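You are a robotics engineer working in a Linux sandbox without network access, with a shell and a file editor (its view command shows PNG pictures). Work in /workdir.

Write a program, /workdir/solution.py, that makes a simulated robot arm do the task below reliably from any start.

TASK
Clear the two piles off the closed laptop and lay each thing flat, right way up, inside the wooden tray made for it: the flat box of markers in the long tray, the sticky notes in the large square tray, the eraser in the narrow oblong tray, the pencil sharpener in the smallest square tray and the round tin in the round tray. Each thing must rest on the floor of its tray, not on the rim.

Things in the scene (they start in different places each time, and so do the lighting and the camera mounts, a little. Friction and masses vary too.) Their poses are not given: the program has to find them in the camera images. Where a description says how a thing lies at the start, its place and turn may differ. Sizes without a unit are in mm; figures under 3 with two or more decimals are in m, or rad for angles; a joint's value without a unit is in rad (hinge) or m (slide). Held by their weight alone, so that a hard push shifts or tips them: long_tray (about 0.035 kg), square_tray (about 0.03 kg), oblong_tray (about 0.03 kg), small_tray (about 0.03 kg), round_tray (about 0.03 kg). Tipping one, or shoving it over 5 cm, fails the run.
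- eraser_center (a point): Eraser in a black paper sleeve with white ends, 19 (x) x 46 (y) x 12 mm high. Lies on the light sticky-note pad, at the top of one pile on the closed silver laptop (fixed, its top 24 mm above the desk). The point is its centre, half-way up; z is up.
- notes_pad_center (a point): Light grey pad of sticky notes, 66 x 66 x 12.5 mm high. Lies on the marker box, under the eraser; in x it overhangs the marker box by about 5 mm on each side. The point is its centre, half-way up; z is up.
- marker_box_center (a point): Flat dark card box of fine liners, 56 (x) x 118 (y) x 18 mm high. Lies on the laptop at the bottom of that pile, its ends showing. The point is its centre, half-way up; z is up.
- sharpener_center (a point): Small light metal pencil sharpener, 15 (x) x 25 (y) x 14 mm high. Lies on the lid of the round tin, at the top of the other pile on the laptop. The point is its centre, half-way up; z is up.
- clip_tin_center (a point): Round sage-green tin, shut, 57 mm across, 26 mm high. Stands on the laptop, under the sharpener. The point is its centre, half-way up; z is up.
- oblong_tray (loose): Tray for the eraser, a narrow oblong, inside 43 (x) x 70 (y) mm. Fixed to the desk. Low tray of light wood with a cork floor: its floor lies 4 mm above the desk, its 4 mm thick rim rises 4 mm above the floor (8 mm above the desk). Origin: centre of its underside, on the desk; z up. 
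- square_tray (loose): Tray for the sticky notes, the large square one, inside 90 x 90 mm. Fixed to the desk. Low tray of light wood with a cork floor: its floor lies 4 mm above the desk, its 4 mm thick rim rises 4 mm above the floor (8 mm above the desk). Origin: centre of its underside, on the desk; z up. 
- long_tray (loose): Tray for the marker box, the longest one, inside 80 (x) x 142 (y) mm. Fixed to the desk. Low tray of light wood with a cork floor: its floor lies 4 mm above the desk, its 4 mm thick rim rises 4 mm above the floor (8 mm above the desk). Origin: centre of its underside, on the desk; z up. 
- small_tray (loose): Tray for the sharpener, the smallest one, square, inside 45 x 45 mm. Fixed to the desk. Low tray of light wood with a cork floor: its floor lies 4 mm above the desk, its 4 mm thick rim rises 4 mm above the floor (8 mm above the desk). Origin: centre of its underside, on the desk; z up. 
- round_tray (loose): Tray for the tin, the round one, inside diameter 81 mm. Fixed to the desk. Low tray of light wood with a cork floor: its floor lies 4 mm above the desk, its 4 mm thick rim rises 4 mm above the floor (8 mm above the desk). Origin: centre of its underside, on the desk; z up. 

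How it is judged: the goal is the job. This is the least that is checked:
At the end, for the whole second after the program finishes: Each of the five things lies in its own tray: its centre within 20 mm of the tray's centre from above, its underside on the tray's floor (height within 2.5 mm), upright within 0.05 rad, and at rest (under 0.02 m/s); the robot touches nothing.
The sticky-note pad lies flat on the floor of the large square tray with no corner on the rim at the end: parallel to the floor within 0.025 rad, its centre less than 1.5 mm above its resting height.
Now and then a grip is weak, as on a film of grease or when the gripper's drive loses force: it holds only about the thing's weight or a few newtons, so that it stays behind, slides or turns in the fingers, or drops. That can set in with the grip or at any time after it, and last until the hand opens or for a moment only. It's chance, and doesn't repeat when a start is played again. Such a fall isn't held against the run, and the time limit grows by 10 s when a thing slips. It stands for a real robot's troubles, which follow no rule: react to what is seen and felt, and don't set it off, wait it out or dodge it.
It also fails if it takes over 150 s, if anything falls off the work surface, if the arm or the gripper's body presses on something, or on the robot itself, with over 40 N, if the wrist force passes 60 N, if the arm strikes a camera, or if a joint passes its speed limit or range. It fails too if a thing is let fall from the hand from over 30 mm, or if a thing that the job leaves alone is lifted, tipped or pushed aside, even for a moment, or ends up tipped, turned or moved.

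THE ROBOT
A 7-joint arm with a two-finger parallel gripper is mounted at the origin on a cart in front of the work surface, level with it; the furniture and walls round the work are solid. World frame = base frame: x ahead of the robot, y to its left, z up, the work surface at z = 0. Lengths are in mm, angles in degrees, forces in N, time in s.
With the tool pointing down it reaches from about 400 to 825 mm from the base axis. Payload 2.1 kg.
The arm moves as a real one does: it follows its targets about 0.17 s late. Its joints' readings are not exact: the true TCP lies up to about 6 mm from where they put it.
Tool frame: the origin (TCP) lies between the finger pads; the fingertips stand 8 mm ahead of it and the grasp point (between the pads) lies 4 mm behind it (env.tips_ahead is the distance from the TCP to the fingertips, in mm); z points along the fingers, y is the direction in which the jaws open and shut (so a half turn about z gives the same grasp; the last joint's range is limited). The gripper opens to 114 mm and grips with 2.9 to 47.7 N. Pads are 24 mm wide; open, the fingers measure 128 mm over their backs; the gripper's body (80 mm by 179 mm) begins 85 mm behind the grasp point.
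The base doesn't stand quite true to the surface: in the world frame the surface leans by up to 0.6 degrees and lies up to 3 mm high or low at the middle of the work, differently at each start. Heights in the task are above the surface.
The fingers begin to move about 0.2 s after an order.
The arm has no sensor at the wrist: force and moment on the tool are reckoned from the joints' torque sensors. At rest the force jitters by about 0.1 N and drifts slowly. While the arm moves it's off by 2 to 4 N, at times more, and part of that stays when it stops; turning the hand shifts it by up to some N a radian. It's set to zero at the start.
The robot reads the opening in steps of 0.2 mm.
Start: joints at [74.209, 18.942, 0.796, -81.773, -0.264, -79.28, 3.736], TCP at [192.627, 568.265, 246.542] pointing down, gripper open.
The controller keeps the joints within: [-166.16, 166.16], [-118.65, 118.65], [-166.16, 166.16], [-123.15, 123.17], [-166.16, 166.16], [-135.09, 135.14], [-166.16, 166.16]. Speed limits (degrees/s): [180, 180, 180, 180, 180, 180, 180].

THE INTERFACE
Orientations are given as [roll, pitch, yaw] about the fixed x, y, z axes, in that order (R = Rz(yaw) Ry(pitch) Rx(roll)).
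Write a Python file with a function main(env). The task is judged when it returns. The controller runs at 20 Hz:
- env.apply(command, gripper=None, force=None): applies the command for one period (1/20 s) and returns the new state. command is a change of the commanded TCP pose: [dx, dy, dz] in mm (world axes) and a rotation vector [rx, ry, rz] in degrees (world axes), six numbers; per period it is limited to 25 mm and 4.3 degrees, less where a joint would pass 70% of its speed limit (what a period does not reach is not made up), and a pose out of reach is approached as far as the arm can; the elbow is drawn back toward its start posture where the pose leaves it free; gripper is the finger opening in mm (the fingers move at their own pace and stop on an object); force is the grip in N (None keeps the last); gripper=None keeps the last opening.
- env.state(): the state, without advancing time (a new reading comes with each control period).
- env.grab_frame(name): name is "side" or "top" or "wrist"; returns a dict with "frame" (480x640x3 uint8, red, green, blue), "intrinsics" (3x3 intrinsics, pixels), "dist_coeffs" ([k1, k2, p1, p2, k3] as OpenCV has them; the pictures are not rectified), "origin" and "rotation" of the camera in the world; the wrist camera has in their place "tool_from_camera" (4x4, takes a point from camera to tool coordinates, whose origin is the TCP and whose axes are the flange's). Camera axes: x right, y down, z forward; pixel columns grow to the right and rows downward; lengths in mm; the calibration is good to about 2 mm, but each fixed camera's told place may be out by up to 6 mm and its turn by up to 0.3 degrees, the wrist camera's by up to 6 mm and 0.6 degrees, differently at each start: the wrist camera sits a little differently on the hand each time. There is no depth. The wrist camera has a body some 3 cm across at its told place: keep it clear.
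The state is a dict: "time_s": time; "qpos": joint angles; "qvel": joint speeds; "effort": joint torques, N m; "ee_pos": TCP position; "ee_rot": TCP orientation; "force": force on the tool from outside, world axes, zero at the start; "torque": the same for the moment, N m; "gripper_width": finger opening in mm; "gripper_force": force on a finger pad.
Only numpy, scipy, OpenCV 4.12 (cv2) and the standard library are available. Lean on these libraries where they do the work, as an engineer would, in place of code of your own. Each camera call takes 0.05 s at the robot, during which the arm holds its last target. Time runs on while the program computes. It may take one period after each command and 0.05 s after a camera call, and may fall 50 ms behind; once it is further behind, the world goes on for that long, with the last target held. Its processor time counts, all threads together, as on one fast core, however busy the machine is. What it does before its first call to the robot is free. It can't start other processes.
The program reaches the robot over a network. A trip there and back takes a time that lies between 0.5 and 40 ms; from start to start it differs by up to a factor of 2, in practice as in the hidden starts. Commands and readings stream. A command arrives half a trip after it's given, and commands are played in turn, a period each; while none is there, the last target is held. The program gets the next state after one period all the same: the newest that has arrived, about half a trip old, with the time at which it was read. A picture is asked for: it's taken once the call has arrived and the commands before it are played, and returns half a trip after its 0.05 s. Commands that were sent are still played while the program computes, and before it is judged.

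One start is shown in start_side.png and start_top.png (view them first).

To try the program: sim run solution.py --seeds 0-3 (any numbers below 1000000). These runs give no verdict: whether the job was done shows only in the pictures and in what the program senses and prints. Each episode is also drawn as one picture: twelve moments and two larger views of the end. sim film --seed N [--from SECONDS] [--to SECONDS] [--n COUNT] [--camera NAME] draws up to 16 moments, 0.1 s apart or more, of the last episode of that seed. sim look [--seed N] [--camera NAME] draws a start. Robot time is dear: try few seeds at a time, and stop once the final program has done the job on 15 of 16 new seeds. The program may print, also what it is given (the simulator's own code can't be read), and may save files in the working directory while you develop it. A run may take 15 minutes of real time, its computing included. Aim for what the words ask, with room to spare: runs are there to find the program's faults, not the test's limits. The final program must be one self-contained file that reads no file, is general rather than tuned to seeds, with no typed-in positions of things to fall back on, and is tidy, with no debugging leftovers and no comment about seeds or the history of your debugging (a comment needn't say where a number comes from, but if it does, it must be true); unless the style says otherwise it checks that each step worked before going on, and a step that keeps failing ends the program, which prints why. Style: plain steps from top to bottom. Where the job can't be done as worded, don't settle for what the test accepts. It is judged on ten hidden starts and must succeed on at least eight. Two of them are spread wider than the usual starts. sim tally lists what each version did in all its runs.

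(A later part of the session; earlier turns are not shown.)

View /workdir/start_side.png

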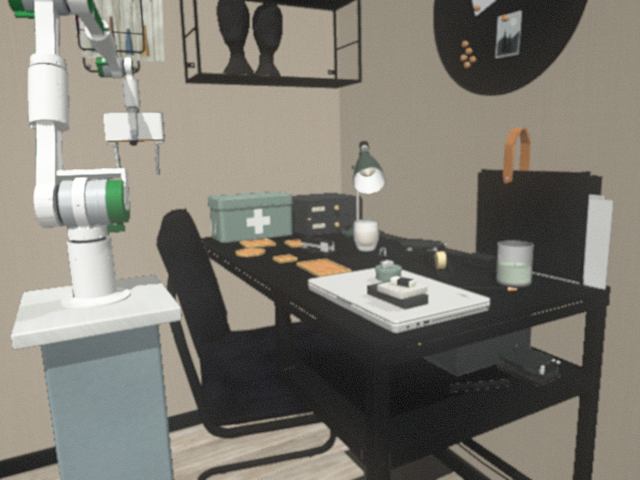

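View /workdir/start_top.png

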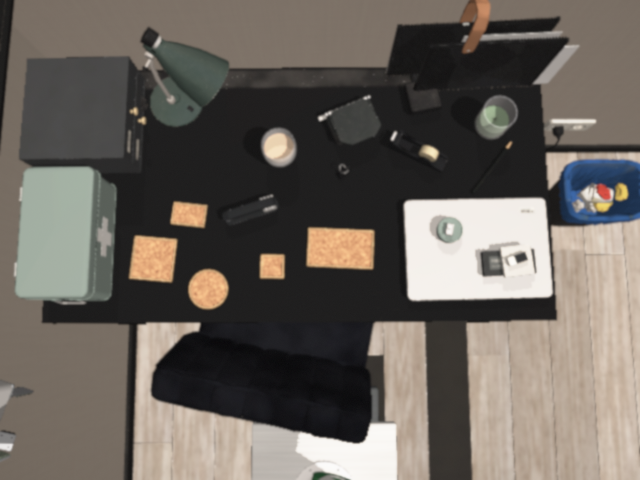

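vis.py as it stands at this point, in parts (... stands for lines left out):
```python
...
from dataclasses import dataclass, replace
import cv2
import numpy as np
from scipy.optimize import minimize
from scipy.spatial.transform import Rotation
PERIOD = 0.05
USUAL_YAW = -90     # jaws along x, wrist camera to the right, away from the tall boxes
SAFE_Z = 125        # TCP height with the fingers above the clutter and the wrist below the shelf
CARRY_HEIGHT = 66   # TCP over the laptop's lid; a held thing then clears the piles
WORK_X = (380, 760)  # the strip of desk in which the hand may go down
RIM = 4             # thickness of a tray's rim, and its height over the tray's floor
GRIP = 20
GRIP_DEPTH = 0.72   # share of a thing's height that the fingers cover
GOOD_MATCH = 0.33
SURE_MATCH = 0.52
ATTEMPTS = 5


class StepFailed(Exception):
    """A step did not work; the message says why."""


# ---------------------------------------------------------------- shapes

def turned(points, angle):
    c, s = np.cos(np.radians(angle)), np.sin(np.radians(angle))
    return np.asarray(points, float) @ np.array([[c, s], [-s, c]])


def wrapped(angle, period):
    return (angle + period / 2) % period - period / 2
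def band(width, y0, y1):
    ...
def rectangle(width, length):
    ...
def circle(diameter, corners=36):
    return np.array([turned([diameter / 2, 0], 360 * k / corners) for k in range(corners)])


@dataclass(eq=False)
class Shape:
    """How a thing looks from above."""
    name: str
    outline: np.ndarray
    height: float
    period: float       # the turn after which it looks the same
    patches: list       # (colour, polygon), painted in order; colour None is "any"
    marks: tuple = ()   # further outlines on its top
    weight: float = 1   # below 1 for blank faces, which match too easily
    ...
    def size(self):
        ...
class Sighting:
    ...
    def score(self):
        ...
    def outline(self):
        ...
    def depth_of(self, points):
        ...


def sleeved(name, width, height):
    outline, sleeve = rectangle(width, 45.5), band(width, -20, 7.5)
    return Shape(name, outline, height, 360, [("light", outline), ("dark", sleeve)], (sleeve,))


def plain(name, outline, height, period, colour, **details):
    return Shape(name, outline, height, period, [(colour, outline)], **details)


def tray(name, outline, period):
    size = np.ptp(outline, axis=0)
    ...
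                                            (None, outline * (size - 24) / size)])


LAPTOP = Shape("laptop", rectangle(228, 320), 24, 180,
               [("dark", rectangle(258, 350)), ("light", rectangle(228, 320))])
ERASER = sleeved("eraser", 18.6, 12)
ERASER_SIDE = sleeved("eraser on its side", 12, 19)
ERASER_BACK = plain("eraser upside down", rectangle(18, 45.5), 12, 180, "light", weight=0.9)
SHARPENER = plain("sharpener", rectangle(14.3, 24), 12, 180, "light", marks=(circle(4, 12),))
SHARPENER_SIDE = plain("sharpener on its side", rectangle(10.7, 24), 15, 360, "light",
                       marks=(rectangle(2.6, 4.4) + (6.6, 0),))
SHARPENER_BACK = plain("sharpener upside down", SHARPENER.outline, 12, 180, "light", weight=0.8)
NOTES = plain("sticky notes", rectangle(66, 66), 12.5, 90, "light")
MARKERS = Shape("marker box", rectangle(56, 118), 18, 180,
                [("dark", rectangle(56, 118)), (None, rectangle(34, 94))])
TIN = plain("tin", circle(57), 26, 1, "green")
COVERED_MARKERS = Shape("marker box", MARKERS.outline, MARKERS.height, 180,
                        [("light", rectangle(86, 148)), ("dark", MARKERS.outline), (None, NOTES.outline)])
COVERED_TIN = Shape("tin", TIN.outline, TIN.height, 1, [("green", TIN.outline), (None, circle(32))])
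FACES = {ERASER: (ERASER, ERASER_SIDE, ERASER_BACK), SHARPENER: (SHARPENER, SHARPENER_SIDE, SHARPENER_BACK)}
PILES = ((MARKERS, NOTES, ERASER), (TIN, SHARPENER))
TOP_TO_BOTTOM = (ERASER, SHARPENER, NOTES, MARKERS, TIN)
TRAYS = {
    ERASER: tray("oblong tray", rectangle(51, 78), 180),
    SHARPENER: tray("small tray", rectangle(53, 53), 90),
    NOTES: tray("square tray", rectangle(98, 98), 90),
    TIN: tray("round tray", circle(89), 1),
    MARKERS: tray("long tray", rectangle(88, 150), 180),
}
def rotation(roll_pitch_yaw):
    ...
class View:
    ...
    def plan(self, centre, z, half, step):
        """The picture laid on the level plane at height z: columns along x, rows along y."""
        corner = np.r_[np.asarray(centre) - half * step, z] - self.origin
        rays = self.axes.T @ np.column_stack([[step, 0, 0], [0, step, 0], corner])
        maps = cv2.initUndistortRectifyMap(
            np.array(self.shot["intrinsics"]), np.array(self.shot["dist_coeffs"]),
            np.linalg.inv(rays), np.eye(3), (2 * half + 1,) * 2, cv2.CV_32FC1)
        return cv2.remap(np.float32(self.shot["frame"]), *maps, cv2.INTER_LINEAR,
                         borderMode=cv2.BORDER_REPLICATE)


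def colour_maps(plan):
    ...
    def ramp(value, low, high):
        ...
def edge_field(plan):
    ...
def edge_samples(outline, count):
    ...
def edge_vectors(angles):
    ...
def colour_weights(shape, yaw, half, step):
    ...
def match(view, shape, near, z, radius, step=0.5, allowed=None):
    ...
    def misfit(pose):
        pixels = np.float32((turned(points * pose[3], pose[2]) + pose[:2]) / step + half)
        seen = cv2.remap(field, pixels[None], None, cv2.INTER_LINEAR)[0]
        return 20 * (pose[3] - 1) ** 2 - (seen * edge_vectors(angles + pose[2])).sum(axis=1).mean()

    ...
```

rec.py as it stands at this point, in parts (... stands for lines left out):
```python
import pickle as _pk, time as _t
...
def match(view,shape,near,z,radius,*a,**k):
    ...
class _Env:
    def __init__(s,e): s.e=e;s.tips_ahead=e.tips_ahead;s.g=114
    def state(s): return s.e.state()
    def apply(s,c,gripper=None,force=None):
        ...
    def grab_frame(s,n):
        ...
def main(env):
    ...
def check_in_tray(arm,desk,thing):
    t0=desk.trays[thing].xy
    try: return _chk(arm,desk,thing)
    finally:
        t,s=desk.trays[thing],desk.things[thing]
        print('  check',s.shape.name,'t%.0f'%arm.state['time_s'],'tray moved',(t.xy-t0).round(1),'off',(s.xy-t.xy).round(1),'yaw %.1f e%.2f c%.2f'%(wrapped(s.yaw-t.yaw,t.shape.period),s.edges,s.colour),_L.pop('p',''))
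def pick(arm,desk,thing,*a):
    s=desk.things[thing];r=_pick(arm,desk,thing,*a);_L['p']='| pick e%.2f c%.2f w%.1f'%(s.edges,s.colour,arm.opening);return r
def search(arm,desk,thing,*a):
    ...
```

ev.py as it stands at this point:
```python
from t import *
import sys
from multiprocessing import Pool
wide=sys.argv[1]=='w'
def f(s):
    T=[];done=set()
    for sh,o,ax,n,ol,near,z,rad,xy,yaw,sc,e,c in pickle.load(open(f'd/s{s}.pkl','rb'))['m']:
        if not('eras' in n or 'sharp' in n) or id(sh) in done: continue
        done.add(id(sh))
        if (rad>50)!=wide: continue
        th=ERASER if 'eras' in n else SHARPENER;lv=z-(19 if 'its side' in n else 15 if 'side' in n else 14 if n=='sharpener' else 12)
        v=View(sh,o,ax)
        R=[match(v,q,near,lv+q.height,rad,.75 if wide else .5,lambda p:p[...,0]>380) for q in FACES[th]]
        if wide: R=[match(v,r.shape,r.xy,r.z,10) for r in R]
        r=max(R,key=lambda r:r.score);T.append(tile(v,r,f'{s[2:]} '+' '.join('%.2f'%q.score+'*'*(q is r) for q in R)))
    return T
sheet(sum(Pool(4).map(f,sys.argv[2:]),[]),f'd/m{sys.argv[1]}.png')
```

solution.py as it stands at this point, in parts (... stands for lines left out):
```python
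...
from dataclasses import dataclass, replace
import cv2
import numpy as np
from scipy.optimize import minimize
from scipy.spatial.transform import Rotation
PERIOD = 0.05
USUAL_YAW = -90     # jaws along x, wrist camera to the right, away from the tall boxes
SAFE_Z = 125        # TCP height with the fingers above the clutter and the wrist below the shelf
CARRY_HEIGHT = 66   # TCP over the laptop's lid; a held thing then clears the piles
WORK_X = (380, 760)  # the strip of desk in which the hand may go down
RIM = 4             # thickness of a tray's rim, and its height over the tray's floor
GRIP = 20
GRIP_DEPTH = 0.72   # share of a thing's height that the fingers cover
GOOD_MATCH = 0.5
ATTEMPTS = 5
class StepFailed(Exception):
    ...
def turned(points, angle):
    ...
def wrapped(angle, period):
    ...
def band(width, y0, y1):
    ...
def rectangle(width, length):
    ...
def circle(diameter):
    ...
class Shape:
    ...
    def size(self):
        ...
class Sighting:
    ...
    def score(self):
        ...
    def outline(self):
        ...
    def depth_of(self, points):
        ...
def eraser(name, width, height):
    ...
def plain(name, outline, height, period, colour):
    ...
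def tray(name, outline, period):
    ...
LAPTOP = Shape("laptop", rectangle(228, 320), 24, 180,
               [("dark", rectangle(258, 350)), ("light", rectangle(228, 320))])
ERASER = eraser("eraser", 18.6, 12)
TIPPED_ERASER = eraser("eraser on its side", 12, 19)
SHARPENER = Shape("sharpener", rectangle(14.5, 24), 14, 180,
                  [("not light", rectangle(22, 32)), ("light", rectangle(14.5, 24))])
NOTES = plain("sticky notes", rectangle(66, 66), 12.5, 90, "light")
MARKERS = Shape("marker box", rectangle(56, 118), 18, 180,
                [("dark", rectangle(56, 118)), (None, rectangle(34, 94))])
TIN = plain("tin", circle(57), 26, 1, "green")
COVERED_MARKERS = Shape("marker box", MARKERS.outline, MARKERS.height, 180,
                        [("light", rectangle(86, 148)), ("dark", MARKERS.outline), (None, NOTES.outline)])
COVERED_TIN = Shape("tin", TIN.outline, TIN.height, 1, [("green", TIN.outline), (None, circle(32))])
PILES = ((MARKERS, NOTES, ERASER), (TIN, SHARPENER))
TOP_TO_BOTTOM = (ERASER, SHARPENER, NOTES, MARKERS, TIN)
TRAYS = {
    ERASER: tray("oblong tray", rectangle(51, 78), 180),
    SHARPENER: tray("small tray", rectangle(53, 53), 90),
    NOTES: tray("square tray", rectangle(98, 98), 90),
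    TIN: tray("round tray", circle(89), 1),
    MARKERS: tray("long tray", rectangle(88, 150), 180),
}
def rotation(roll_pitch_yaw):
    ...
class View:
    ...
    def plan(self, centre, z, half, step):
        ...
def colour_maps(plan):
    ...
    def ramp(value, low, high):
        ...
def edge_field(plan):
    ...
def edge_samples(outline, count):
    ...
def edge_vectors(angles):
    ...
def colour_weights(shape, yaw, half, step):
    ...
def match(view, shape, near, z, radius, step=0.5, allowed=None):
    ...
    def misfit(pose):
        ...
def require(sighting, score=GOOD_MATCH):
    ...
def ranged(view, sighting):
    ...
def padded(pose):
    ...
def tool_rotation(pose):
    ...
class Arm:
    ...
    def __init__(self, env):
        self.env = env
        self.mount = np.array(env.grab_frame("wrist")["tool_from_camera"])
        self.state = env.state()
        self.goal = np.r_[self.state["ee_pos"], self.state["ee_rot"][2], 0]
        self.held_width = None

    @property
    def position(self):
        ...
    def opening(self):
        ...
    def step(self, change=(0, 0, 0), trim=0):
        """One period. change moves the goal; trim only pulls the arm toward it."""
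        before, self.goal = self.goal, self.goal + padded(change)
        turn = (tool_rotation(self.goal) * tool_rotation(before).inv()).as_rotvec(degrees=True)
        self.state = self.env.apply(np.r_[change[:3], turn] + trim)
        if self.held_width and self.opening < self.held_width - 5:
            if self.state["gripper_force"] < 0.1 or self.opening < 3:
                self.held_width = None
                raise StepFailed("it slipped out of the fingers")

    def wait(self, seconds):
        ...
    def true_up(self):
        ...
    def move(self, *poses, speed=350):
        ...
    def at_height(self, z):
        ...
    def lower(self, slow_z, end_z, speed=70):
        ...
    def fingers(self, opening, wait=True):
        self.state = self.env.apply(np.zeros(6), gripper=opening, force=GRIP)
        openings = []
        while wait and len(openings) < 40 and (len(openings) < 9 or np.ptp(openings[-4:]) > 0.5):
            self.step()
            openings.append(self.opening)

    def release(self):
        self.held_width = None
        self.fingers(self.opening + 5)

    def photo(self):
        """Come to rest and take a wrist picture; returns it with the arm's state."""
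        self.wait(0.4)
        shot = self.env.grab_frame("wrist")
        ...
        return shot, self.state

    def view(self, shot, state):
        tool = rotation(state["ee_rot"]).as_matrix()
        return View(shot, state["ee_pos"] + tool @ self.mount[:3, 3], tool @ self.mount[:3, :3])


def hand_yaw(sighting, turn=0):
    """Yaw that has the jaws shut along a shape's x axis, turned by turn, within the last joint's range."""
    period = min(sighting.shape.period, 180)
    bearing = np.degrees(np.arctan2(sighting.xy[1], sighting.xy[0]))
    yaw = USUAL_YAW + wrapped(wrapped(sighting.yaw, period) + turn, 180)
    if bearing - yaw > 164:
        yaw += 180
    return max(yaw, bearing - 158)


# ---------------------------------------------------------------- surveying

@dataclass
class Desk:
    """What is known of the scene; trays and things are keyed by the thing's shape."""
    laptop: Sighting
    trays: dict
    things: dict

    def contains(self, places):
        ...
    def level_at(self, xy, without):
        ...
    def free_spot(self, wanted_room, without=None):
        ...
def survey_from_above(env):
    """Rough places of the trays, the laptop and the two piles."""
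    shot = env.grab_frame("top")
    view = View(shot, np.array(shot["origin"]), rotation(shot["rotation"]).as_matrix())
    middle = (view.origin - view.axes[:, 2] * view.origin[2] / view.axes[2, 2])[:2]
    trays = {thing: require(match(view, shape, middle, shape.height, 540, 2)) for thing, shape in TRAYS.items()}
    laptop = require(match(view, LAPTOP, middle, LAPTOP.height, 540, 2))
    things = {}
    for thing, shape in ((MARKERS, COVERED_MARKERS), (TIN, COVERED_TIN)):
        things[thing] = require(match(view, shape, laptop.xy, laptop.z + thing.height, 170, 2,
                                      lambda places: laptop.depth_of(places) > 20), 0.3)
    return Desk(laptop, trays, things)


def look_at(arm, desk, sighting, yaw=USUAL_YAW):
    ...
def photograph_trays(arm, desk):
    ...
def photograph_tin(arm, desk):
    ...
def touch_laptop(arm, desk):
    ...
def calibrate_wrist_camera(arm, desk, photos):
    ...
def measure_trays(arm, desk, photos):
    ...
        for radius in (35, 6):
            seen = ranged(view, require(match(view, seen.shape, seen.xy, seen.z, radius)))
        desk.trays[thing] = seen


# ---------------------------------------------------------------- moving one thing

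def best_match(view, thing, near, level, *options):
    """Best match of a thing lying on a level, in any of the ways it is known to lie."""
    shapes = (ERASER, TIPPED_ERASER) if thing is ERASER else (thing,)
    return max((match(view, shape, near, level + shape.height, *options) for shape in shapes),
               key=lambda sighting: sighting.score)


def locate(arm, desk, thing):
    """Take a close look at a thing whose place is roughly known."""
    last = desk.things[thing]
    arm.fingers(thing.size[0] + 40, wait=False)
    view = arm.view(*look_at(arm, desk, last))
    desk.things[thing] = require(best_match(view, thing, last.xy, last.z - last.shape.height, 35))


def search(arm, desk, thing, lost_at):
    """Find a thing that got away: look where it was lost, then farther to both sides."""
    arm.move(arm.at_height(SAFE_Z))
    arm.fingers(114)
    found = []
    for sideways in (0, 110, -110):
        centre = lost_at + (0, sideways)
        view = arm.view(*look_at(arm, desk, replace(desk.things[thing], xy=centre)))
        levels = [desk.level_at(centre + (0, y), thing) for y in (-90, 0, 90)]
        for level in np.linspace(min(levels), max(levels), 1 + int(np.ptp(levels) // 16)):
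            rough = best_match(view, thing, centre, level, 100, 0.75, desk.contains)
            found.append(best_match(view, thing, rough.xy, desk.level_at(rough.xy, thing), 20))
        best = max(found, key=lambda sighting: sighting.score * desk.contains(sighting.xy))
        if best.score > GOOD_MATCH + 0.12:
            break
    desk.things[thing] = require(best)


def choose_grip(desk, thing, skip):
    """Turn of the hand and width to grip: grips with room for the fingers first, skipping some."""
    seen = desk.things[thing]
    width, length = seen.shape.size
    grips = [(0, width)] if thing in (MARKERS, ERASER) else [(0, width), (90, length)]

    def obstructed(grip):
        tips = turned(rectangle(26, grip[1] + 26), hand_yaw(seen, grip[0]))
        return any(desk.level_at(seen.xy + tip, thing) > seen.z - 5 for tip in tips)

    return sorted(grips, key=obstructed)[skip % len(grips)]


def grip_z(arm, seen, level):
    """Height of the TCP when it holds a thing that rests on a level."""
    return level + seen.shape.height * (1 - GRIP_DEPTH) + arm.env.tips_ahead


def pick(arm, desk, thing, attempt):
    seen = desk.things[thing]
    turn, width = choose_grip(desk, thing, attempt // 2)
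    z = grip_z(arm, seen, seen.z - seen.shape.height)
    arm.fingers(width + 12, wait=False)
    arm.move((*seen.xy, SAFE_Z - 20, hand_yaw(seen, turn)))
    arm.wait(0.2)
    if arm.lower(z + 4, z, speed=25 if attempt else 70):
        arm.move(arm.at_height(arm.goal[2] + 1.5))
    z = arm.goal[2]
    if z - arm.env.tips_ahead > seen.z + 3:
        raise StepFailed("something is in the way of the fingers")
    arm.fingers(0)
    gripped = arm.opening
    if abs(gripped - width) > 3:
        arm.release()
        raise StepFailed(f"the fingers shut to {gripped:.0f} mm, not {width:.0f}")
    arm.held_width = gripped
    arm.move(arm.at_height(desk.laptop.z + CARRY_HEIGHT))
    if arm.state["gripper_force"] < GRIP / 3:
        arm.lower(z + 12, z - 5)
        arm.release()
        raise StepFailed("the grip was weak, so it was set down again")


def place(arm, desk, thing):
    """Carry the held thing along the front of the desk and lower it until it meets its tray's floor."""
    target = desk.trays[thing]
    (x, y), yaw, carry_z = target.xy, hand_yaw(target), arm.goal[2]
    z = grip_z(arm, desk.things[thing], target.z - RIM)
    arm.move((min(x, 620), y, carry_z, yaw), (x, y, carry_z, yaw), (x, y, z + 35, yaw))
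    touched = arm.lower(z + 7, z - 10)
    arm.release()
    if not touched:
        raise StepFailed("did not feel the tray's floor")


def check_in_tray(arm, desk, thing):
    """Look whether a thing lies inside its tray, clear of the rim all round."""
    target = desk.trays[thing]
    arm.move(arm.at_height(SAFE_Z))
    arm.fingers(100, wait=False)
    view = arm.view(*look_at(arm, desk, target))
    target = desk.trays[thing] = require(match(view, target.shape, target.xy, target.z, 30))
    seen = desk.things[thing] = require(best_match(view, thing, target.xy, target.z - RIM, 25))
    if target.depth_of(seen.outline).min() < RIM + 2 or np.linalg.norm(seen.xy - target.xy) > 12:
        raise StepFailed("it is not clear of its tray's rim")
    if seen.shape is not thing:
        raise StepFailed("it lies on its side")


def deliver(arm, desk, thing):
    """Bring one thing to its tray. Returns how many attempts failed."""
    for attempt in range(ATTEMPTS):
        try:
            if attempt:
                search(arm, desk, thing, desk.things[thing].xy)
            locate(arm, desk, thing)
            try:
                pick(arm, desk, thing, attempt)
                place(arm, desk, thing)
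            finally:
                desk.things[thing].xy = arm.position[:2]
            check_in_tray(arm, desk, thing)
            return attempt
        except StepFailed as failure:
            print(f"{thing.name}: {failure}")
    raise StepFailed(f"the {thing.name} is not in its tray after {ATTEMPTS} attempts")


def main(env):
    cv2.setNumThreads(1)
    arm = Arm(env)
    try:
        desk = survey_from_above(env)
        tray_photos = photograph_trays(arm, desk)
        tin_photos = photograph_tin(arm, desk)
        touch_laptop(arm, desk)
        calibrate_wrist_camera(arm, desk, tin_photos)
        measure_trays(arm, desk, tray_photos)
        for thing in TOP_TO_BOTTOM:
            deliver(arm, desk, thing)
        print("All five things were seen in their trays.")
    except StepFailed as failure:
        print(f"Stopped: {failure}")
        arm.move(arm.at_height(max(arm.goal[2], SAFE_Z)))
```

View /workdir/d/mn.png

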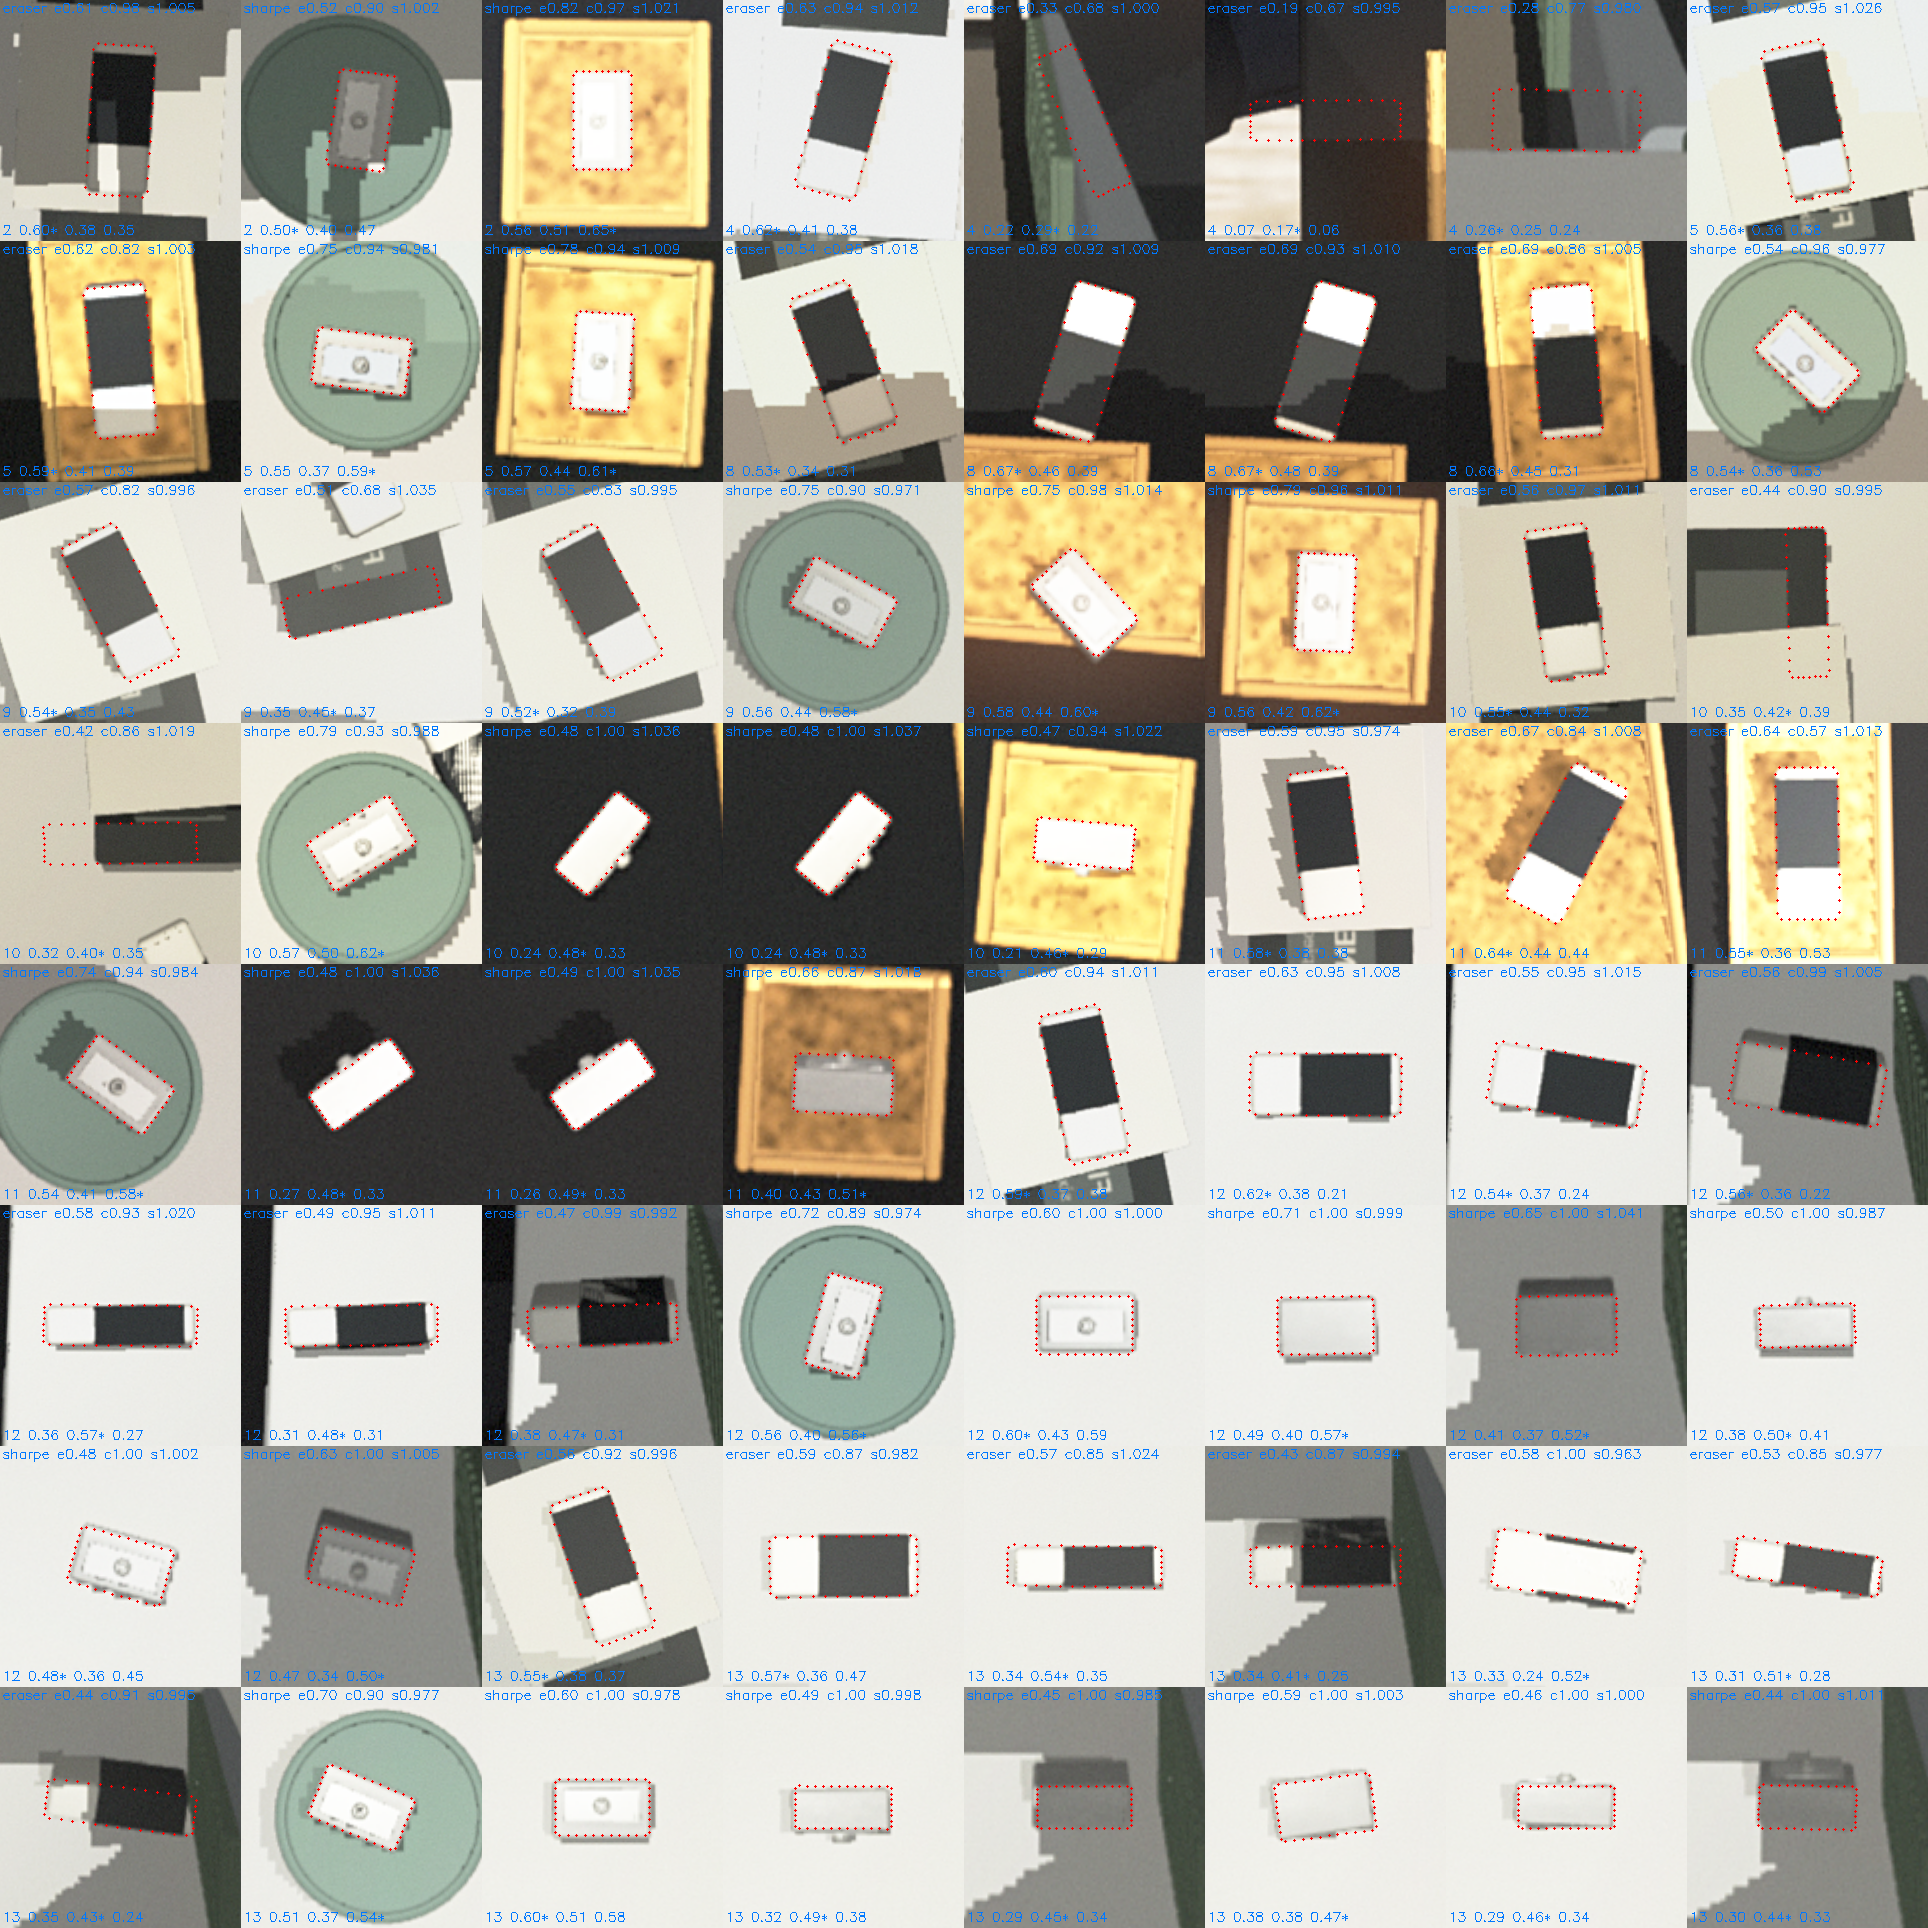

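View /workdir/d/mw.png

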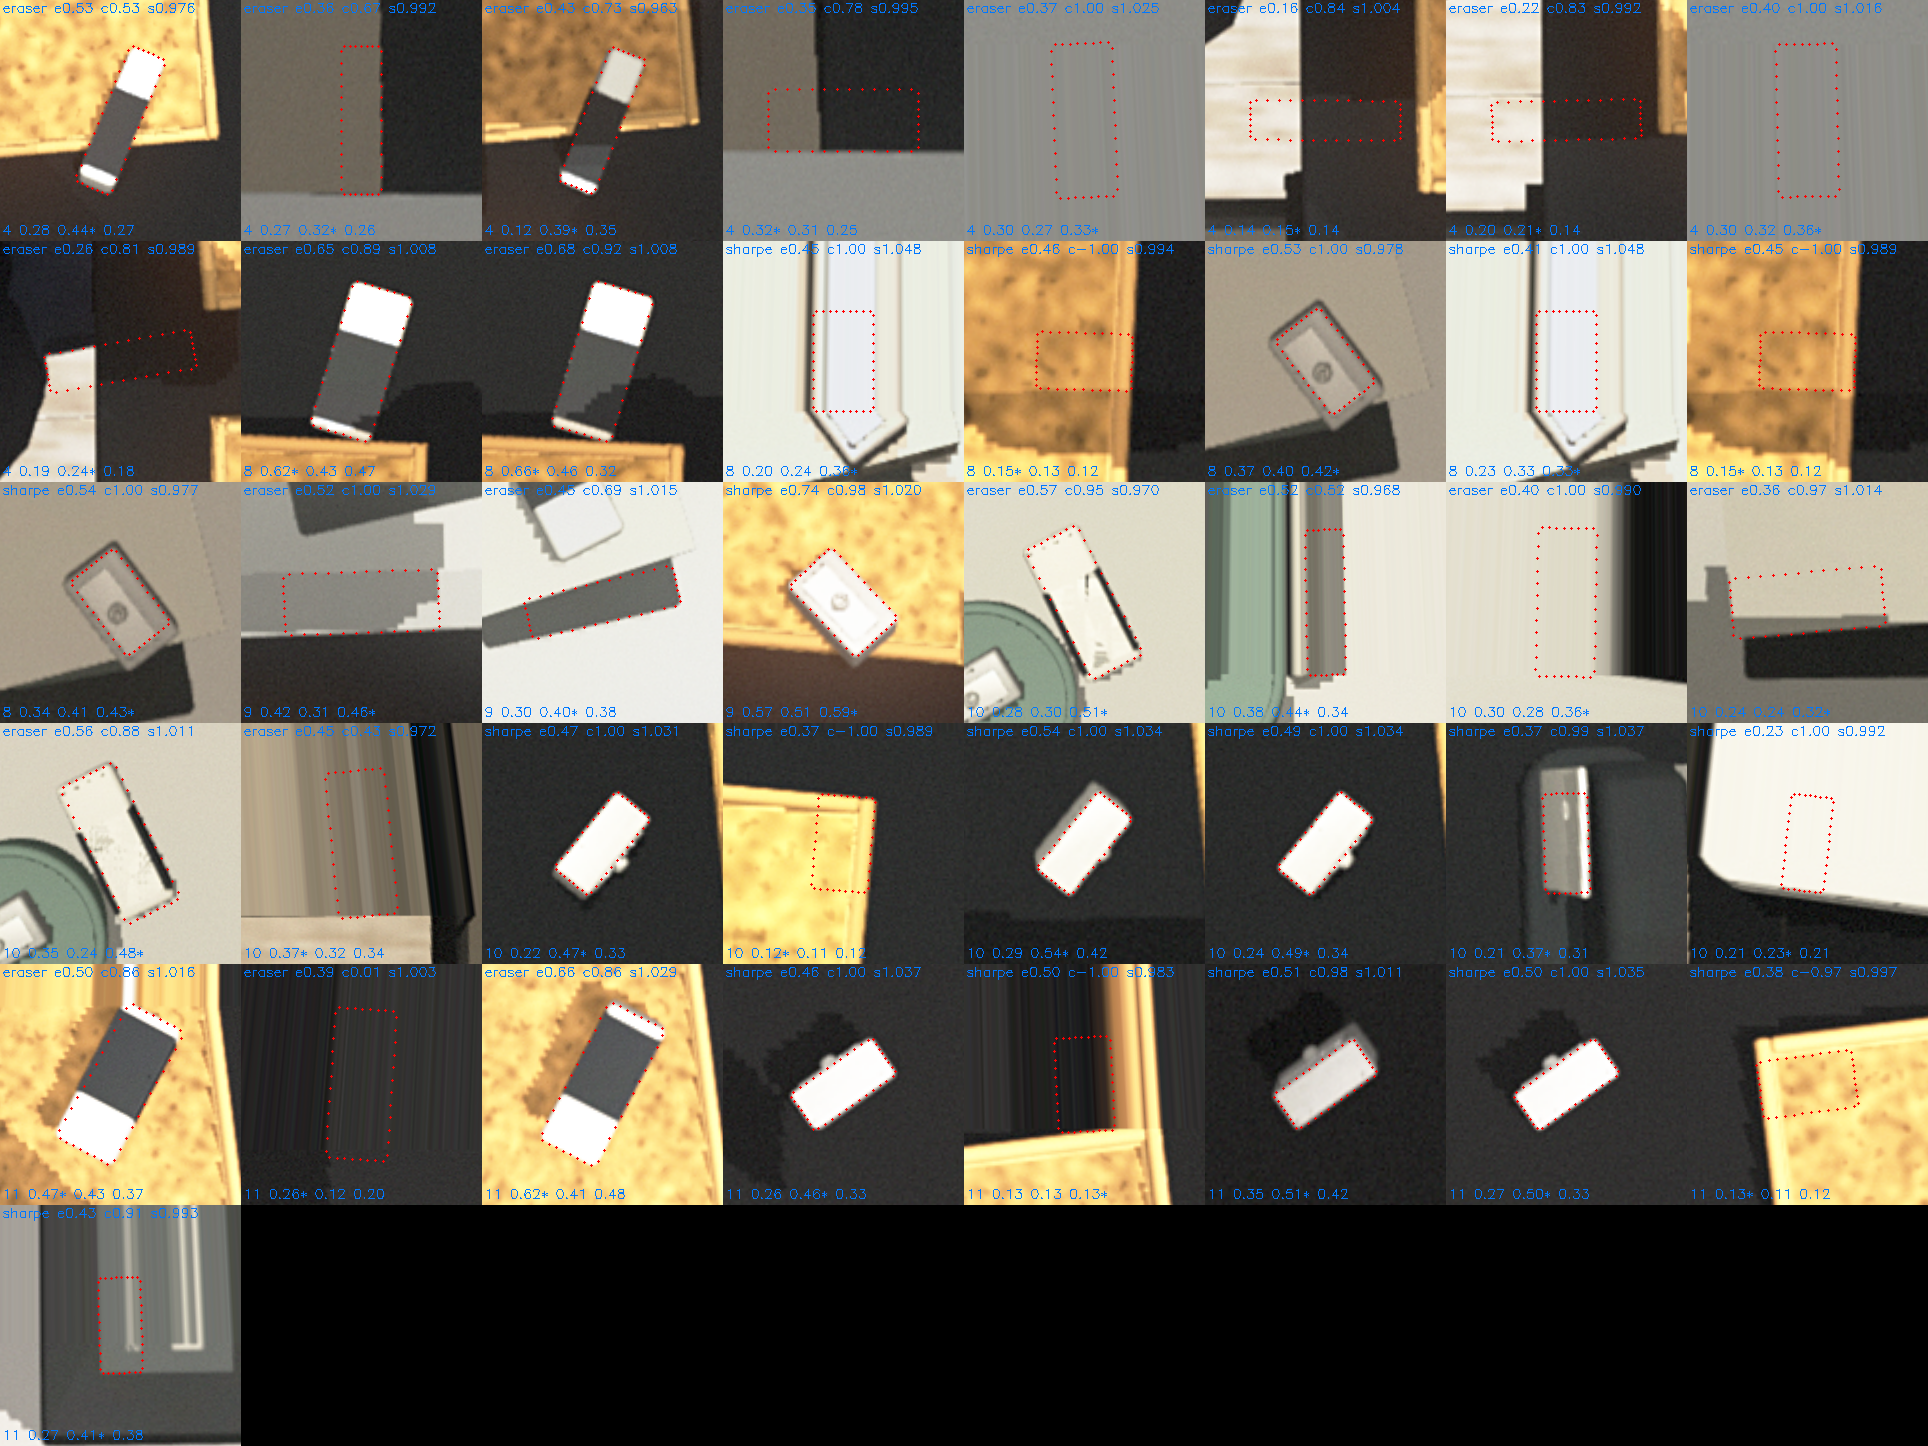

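```bash
cd /workdir; python3 - <<'E'
s=open('vis.py').read()
a=s.index('ERASER_BACK = ');b=s.index('NOTES = ')
s=s[:a]+'''ERASER_BACK = plain("eraser upside down", rectangle(18, 45.5), 12, 180, "light", weight=0.8)
SHARPENER = plain("sharpener", rectangle(14.3, 24), 12, 180, "light")   # its body, without the screw
SHARPENER_SIDE = plain("sharpener on its side", rectangle(11, 24.5), 15, 180, "light", weight=0.9)
SHARPENER_BACK = replace(SHARPENER, name="sharpener upside down")
'''+s[b:]
s=s.replace('colour, **details)','colour, weight=1)').replace('**details','weight=weight').replace('below 1 for blank faces, which match too easily','below 1 for faces that match too easily')
s=s.replace('SHARPENER_SIDE, SHARPENER_BACK)}','SHARPENER_SIDE)}')
s=s.replace(''', cv2.INTER_LINEAR,
                         borderMode=cv2.BORDER_REPLICATE)''',', cv2.INTER_LINEAR)')
s=s.replace('SURE_MATCH = 0.52','SURE_MATCH = 0.5').replace('ATTEMPTS = 5','LEAN = 42           # leaning the hand from one side to the other rolls a thing over\nATTEMPTS = 5')
s=s.replace('''says why."""
''','''says why."""


class GripMissed(StepFailed):
    """The fingers did not get round the thing."""
''')
s+='''

def shows_screw(view, seen):
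    """Whether there is a small dark mark in the middle of the sharpener's upper face."""
    grey = cv2.GaussianBlur(view.plan(seen.xy, seen.z, 12, 0.5).mean(axis=2), (0, 0), 0.7)
    return cv2.morphologyEx(grey, cv2.MORPH_BLACKHAT, np.ones((11, 11)))[7:-7, 7:-7].max() > 7


def screw_side(view, seen):
    """Unit vector toward the side on which the screw sticks out of a tipped sharpener."""
    field = edge_field(view.plan(seen.xy, seen.z - 7, 30, 0.5))

    def flanks(yaw):
        pixels = turned(np.mgrid[6:8.6:0.5, -3.5:3.6:0.5].T, yaw) / 0.5 + 30
        crossing = cv2.remap(field, np.float32(pixels), None, cv2.INTER_LINEAR) @ edge_vectors(yaw)[0]
        return crossing.clip(0).sum()

    return turned([1, 0], max(seen.yaw, seen.yaw + 180, key=flanks))


def match_any_face(view, thing, near, level, *options):
    """Best match of a thing that rests on a level, whichever face is up."""
    seen = max((match(view, face, near, level + face.height, *options) for face in FACES.get(thing, [thing])),
               key=lambda sighting: sighting.score)
    if seen.shape is SHARPENER and not shows_screw(view, seen):
        seen.shape = SHARPENER_BACK
    return seen
'''
open('vis.py','w').write(s)
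s=open('task.py').read()
s=s.replace('''    things: dict
''','''    things: dict
    disturbed: list     # things whose trays may have been hit by a fall
''').replace('Desk(laptop, trays, things)','Desk(laptop, trays, things, [])').replace('> 20), 0.3)','> 20), 0.2)')
s=s.replace('''        self.held_width = None

    @property''','''        self.held = None    # sighting of the thing in the hand; its place follows the hand
        self.held_width = 0

    @property''')
a=s.index('        if self.held_width and');b=s.index('    def wait')
s=s[:a]+'''        if self.held:
            if self.opening > self.held_width - 3:
                self.held.xy = self.position[:2]
            elif self.state["gripper_force"] < 0.1 or self.opening < 3:
                self.held = None
                raise StepFailed("it slipped out of the fingers")

'''+s[b:]
s=s.replace('''    def release(self):
        self.held_width = None
''','''    def grip(self, sighting, width):
        self.fingers(0)
        self.held, self.held_width = sighting, self.opening
        if abs(self.held_width - width) > 2.5:
            self.release()
            raise GripMissed(f"the fingers shut to {self.held_width:.0f} mm, not {width:.0f}")

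    def release(self):
        self.held = None
''')
s=s[:s.index('def best_match')]+'''def locate(arm, desk, thing):
    """Take a close look at a thing whose place is roughly known."""
    last = desk.things[thing]
    arm.fingers(thing.size[0] + 40, wait=False)
    view = arm.view(*look_at(arm, desk, last))
    desk.things[thing] = require(match_any_face(view, thing, last.xy, last.z - last.shape.height, 35))


def choose_grip(desk, thing, misses):
    """Turn of the hand and width to grip: one with room for the fingers, another after a miss."""
    seen = desk.things[thing]
    width, length = seen.shape.size
    grips = [(0, width)] if thing is MARKERS else [(0, width), (90, length)]

    def obstructed(grip):
        tips = turned(rectangle(26, grip[1] + 26), hand_yaw(seen, grip[0]))
        return any(desk.level_at(seen.xy + tip, thing) > seen.z - 5 for tip in tips)

    return sorted(grips, key=obstructed)[misses % len(grips)]


def grip_z(arm, seen, level):
    """Height of the TCP when it holds a thing that rests on a level."""
    return level + seen.shape.height * (1 - GRIP_DEPTH) + arm.env.tips_ahead


def pick(arm, desk, thing, turn, width, gently):
    seen = desk.things[thing]
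    z = grip_z(arm, seen, seen.z - seen.shape.height)
    arm.fingers(width + 12, wait=False)
    arm.move((*seen.xy, SAFE_Z - 15, hand_yaw(seen, turn)))
    arm.wait(0.2)
    if arm.lower(z + 4, z, speed=28 if gently else 70):
        arm.move(arm.at_height(arm.goal[2] + 1.5))
    z = arm.goal[2]
    if z - arm.env.tips_ahead > seen.z + 10:
        raise GripMissed("something is in the way of the fingers")
    arm.grip(seen, width)
    arm.move(arm.at_height(desk.laptop.z + CARRY_HEIGHT))
    if arm.state["gripper_force"] < GRIP / 3:
        arm.lower(z + 12, z - 5)
        arm.release()
        raise StepFailed("the grip was weak, so it was set down again")


def put_down(arm, xy, yaw, level):
    """Carry the held thing along the front of the desk and lower it until it meets the level."""
    (x, y), carry_z, z = xy, arm.goal[2], grip_z(arm, arm.held, level)
    arm.move((min(x, 620), y, carry_z, yaw), (x, y, carry_z, yaw), (x, y, z + 35, yaw))
    touched = arm.lower(z + 7, z - 10)
    arm.held.z = level + arm.held.shape.height
    arm.release()
    arm.move(arm.at_height(SAFE_Z))
    if not touched:
        raise StepFailed("did not feel it touch down")


def check_in_tray(arm, desk, thing):
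    """Look whether a thing lies inside its tray, clear of the rim all round."""
    target = desk.trays[thing]
    arm.fingers(100, wait=False)
    view = arm.view(*look_at(arm, desk, target))
    target = desk.trays[thing] = require(match(view, target.shape, target.xy, target.z, 30))
    desk.things[thing] = require(match(view, thing, target.xy, target.z - RIM + thing.height, 25), 0.42)
    if not desk.in_tray(thing):
        raise StepFailed("it is not clear of its tray's rim")


# ---------------------------------------------------------------- after a slip

def search(arm, desk, thing):
    """Find a thing that got away: look where it was lost, then farther to both sides."""
    lost = desk.things[thing]
    arm.move(arm.at_height(SAFE_Z))
    arm.fingers(114, wait=False)

    def candidates():
        for sideways in (0, -110, 110):
            centre = lost.xy + (0, sideways)
            view = arm.view(*look_at(arm, desk, replace(lost, xy=centre)))
            yield match_any_face(view, thing, centre, desk.level_at(centre, thing), 30)
            levels = [desk.level_at(centre + (0, y), thing) for y in (-90, -45, 0, 45, 90)]
            for level in np.linspace(min(levels), max(levels), 1 + int(np.ptp(levels) // 20)):
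                rough = match_any_face(view, thing, centre, level, 100, 0.75, desk.contains)
                yield match_any_face(view, thing, rough.xy, desk.level_at(rough.xy, thing), 20)

    found = []
    for seen in candidates():
        found.append(seen)
        if seen.score > SURE_MATCH and desk.contains(seen.xy):
            break
    desk.things[thing] = require(max(found, key=lambda seen: seen.score * desk.contains(seen.xy)))


def remeasure_trays_near(arm, desk, xy):
    """A falling thing can knock a tray aside."""
    for thing, before in desk.trays.items():
        if before.depth_of(xy) > -50:
            seen = match(arm.view(*look_at(arm, desk, before)), before.shape, before.xy, before.z, 50)
            if seen.score > GOOD_MATCH:
                desk.trays[thing] = seen
            if desk.in_tray(thing) and thing not in desk.disturbed:
                desk.disturbed.append(thing)


def move_to_laptop(arm, desk, thing, turn, width):
    """Lay a thing on a clear part of the lid, its length pointing at the robot."""
    spot = desk.free_spot(55, thing)
    pick(arm, desk, thing, turn, width, gently=True)
    put_down(arm, spot, bearing(spot) - turn, desk.laptop.z)
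    locate(arm, desk, thing)


def roll_upright(arm, desk, thing):
    """Grip a thing on the lid by its ends and roll it a quarter turn at a time until its top is up."""
    for _ in range(ATTEMPTS):
        seen = desk.things[thing]
        if seen.shape is thing:
            return
        (x, y), yaw, length, lean = seen.xy, hand_yaw(seen, 90), seen.shape.size[1], LEAN
        if seen.shape is SHARPENER_SIDE and screw_side(arm.view(*arm.photo()), seen) @ turned([1, 0], yaw) < 0:
            lean = -LEAN
        z = desk.laptop.z + turned([arm.env.tips_ahead, -PAD_WIDTH / 2], LEAN)[0]
        arm.fingers(length + 12, wait=False)
        arm.move((x, y, z + 50, yaw, lean), (x, y, z + 22, yaw, lean))
        arm.wait(0.3)
        arm.lower(z + 4, z + 2)
        arm.grip(seen, length)
        arm.move((x, y, z + 18, yaw, lean), (x, y, z + 18, yaw, -lean))
        arm.wait(0.3)
        arm.lower(z + 4, z + 1)
        arm.release()
        arm.move((x, y, z + 50, yaw, -lean), (x, y, SAFE_Z, USUAL_YAW))
        locate(arm, desk, thing)
    if desk.things[thing].shape is not thing:
        raise StepFailed("it does not come to lie right way up")


# ---------------------------------------------------------------- the job

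def deliver(arm, desk, thing, lost=False):
    """Bring one thing to its tray, finding it again whenever it gets away."""
    misses = 0
    for _ in range(ATTEMPTS):
        try:
            if lost:
                search(arm, desk, thing)
                remeasure_trays_near(arm, desk, desk.things[thing].xy)
            locate(arm, desk, thing)
            if desk.in_tray(thing):
                return
            turn, width = choose_grip(desk, thing, misses)
            if desk.things[thing].shape is not thing or (thing is ERASER and turn):
                move_to_laptop(arm, desk, thing, turn, width)
                roll_upright(arm, desk, thing)
                turn, width, lost = 0, thing.size[0], False
            pick(arm, desk, thing, turn, width, gently=lost)
            target = desk.trays[thing]
            put_down(arm, target.xy, hand_yaw(target), target.z - RIM)
            check_in_tray(arm, desk, thing)
            return
        except StepFailed as failure:
            print(f"{thing.name}: {failure}")
            misses += isinstance(failure, GripMissed)
            lost = True
    raise StepFailed(f"the {thing.name} is not in its tray after {ATTEMPTS} attempts")


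def recheck_disturbed(arm, desk):
    for thing in desk.disturbed:
        try:
            check_in_tray(arm, desk, thing)
        except StepFailed as failure:
            print(f"{thing.name}: {failure}")
            deliver(arm, desk, thing, lost=True)


'''+s[s.index('def main'):]
s=s.replace('''            deliver(arm, desk, thing)
''','''            deliver(arm, desk, thing)
        recheck_disturbed(arm, desk)
''')
s=s.replace('''def hand_yaw''','''def bearing(xy):
    return np.degrees(np.arctan2(xy[1], xy[0]))


def hand_yaw''').replace('''    bearing = np.degrees(np.arctan2(sighting.xy[1], sighting.xy[0]))
''','').replace('bearing - ','bearing(sighting.xy) - ')
open('task.py','w').write(s)
s=open('vis.py').read().replace('GRIP = 20','PAD_WIDTH = 24\nGRIP = 20');open('vis.py','w').write(s)
s=open('rec.py').read().replace('def pick(arm,desk,thing,*a)','def pick(arm,desk,thing,*a,**k)').replace('_pick(arm,desk,thing,*a)','_pick(arm,desk,thing,*a,**k)')
s+='''_loc=locate
def locate(arm,desk,thing):
    _loc(arm,desk,thing);s=desk.things[thing]
    if s.shape is not thing: print('  sees',s.shape.name,'t%.0f %.2f'%(arm.state['time_s'],s.score),s.xy.round())
'''
open('rec.py','w').write(s)
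s=open('ev.py').read()
s=s.replace("r=max(R,key=lambda r:r.score);","r=max(R,key=lambda r:r.score)\n        if th is ERASER: continue\n        g=cv2.GaussianBlur(v.plan(r.xy,r.z,12,.5).mean(2),(0,0),.7);x=' b%.0f'%cv2.morphologyEx(g,cv2.MORPH_BLACKHAT,np.ones((11,11)))[7:-7,7:-7].max() if r.shape is SHARPENER else str(screw_side(v,r).round(1))\n        ").replace("for q in R)))","for q in R)+x))")
open('ev.py','w').write(s)
E
python3 ev.py n 902 903 905 906 907 908 909 9010 9011 9012 9013
```

View /workdir/d/mn.png

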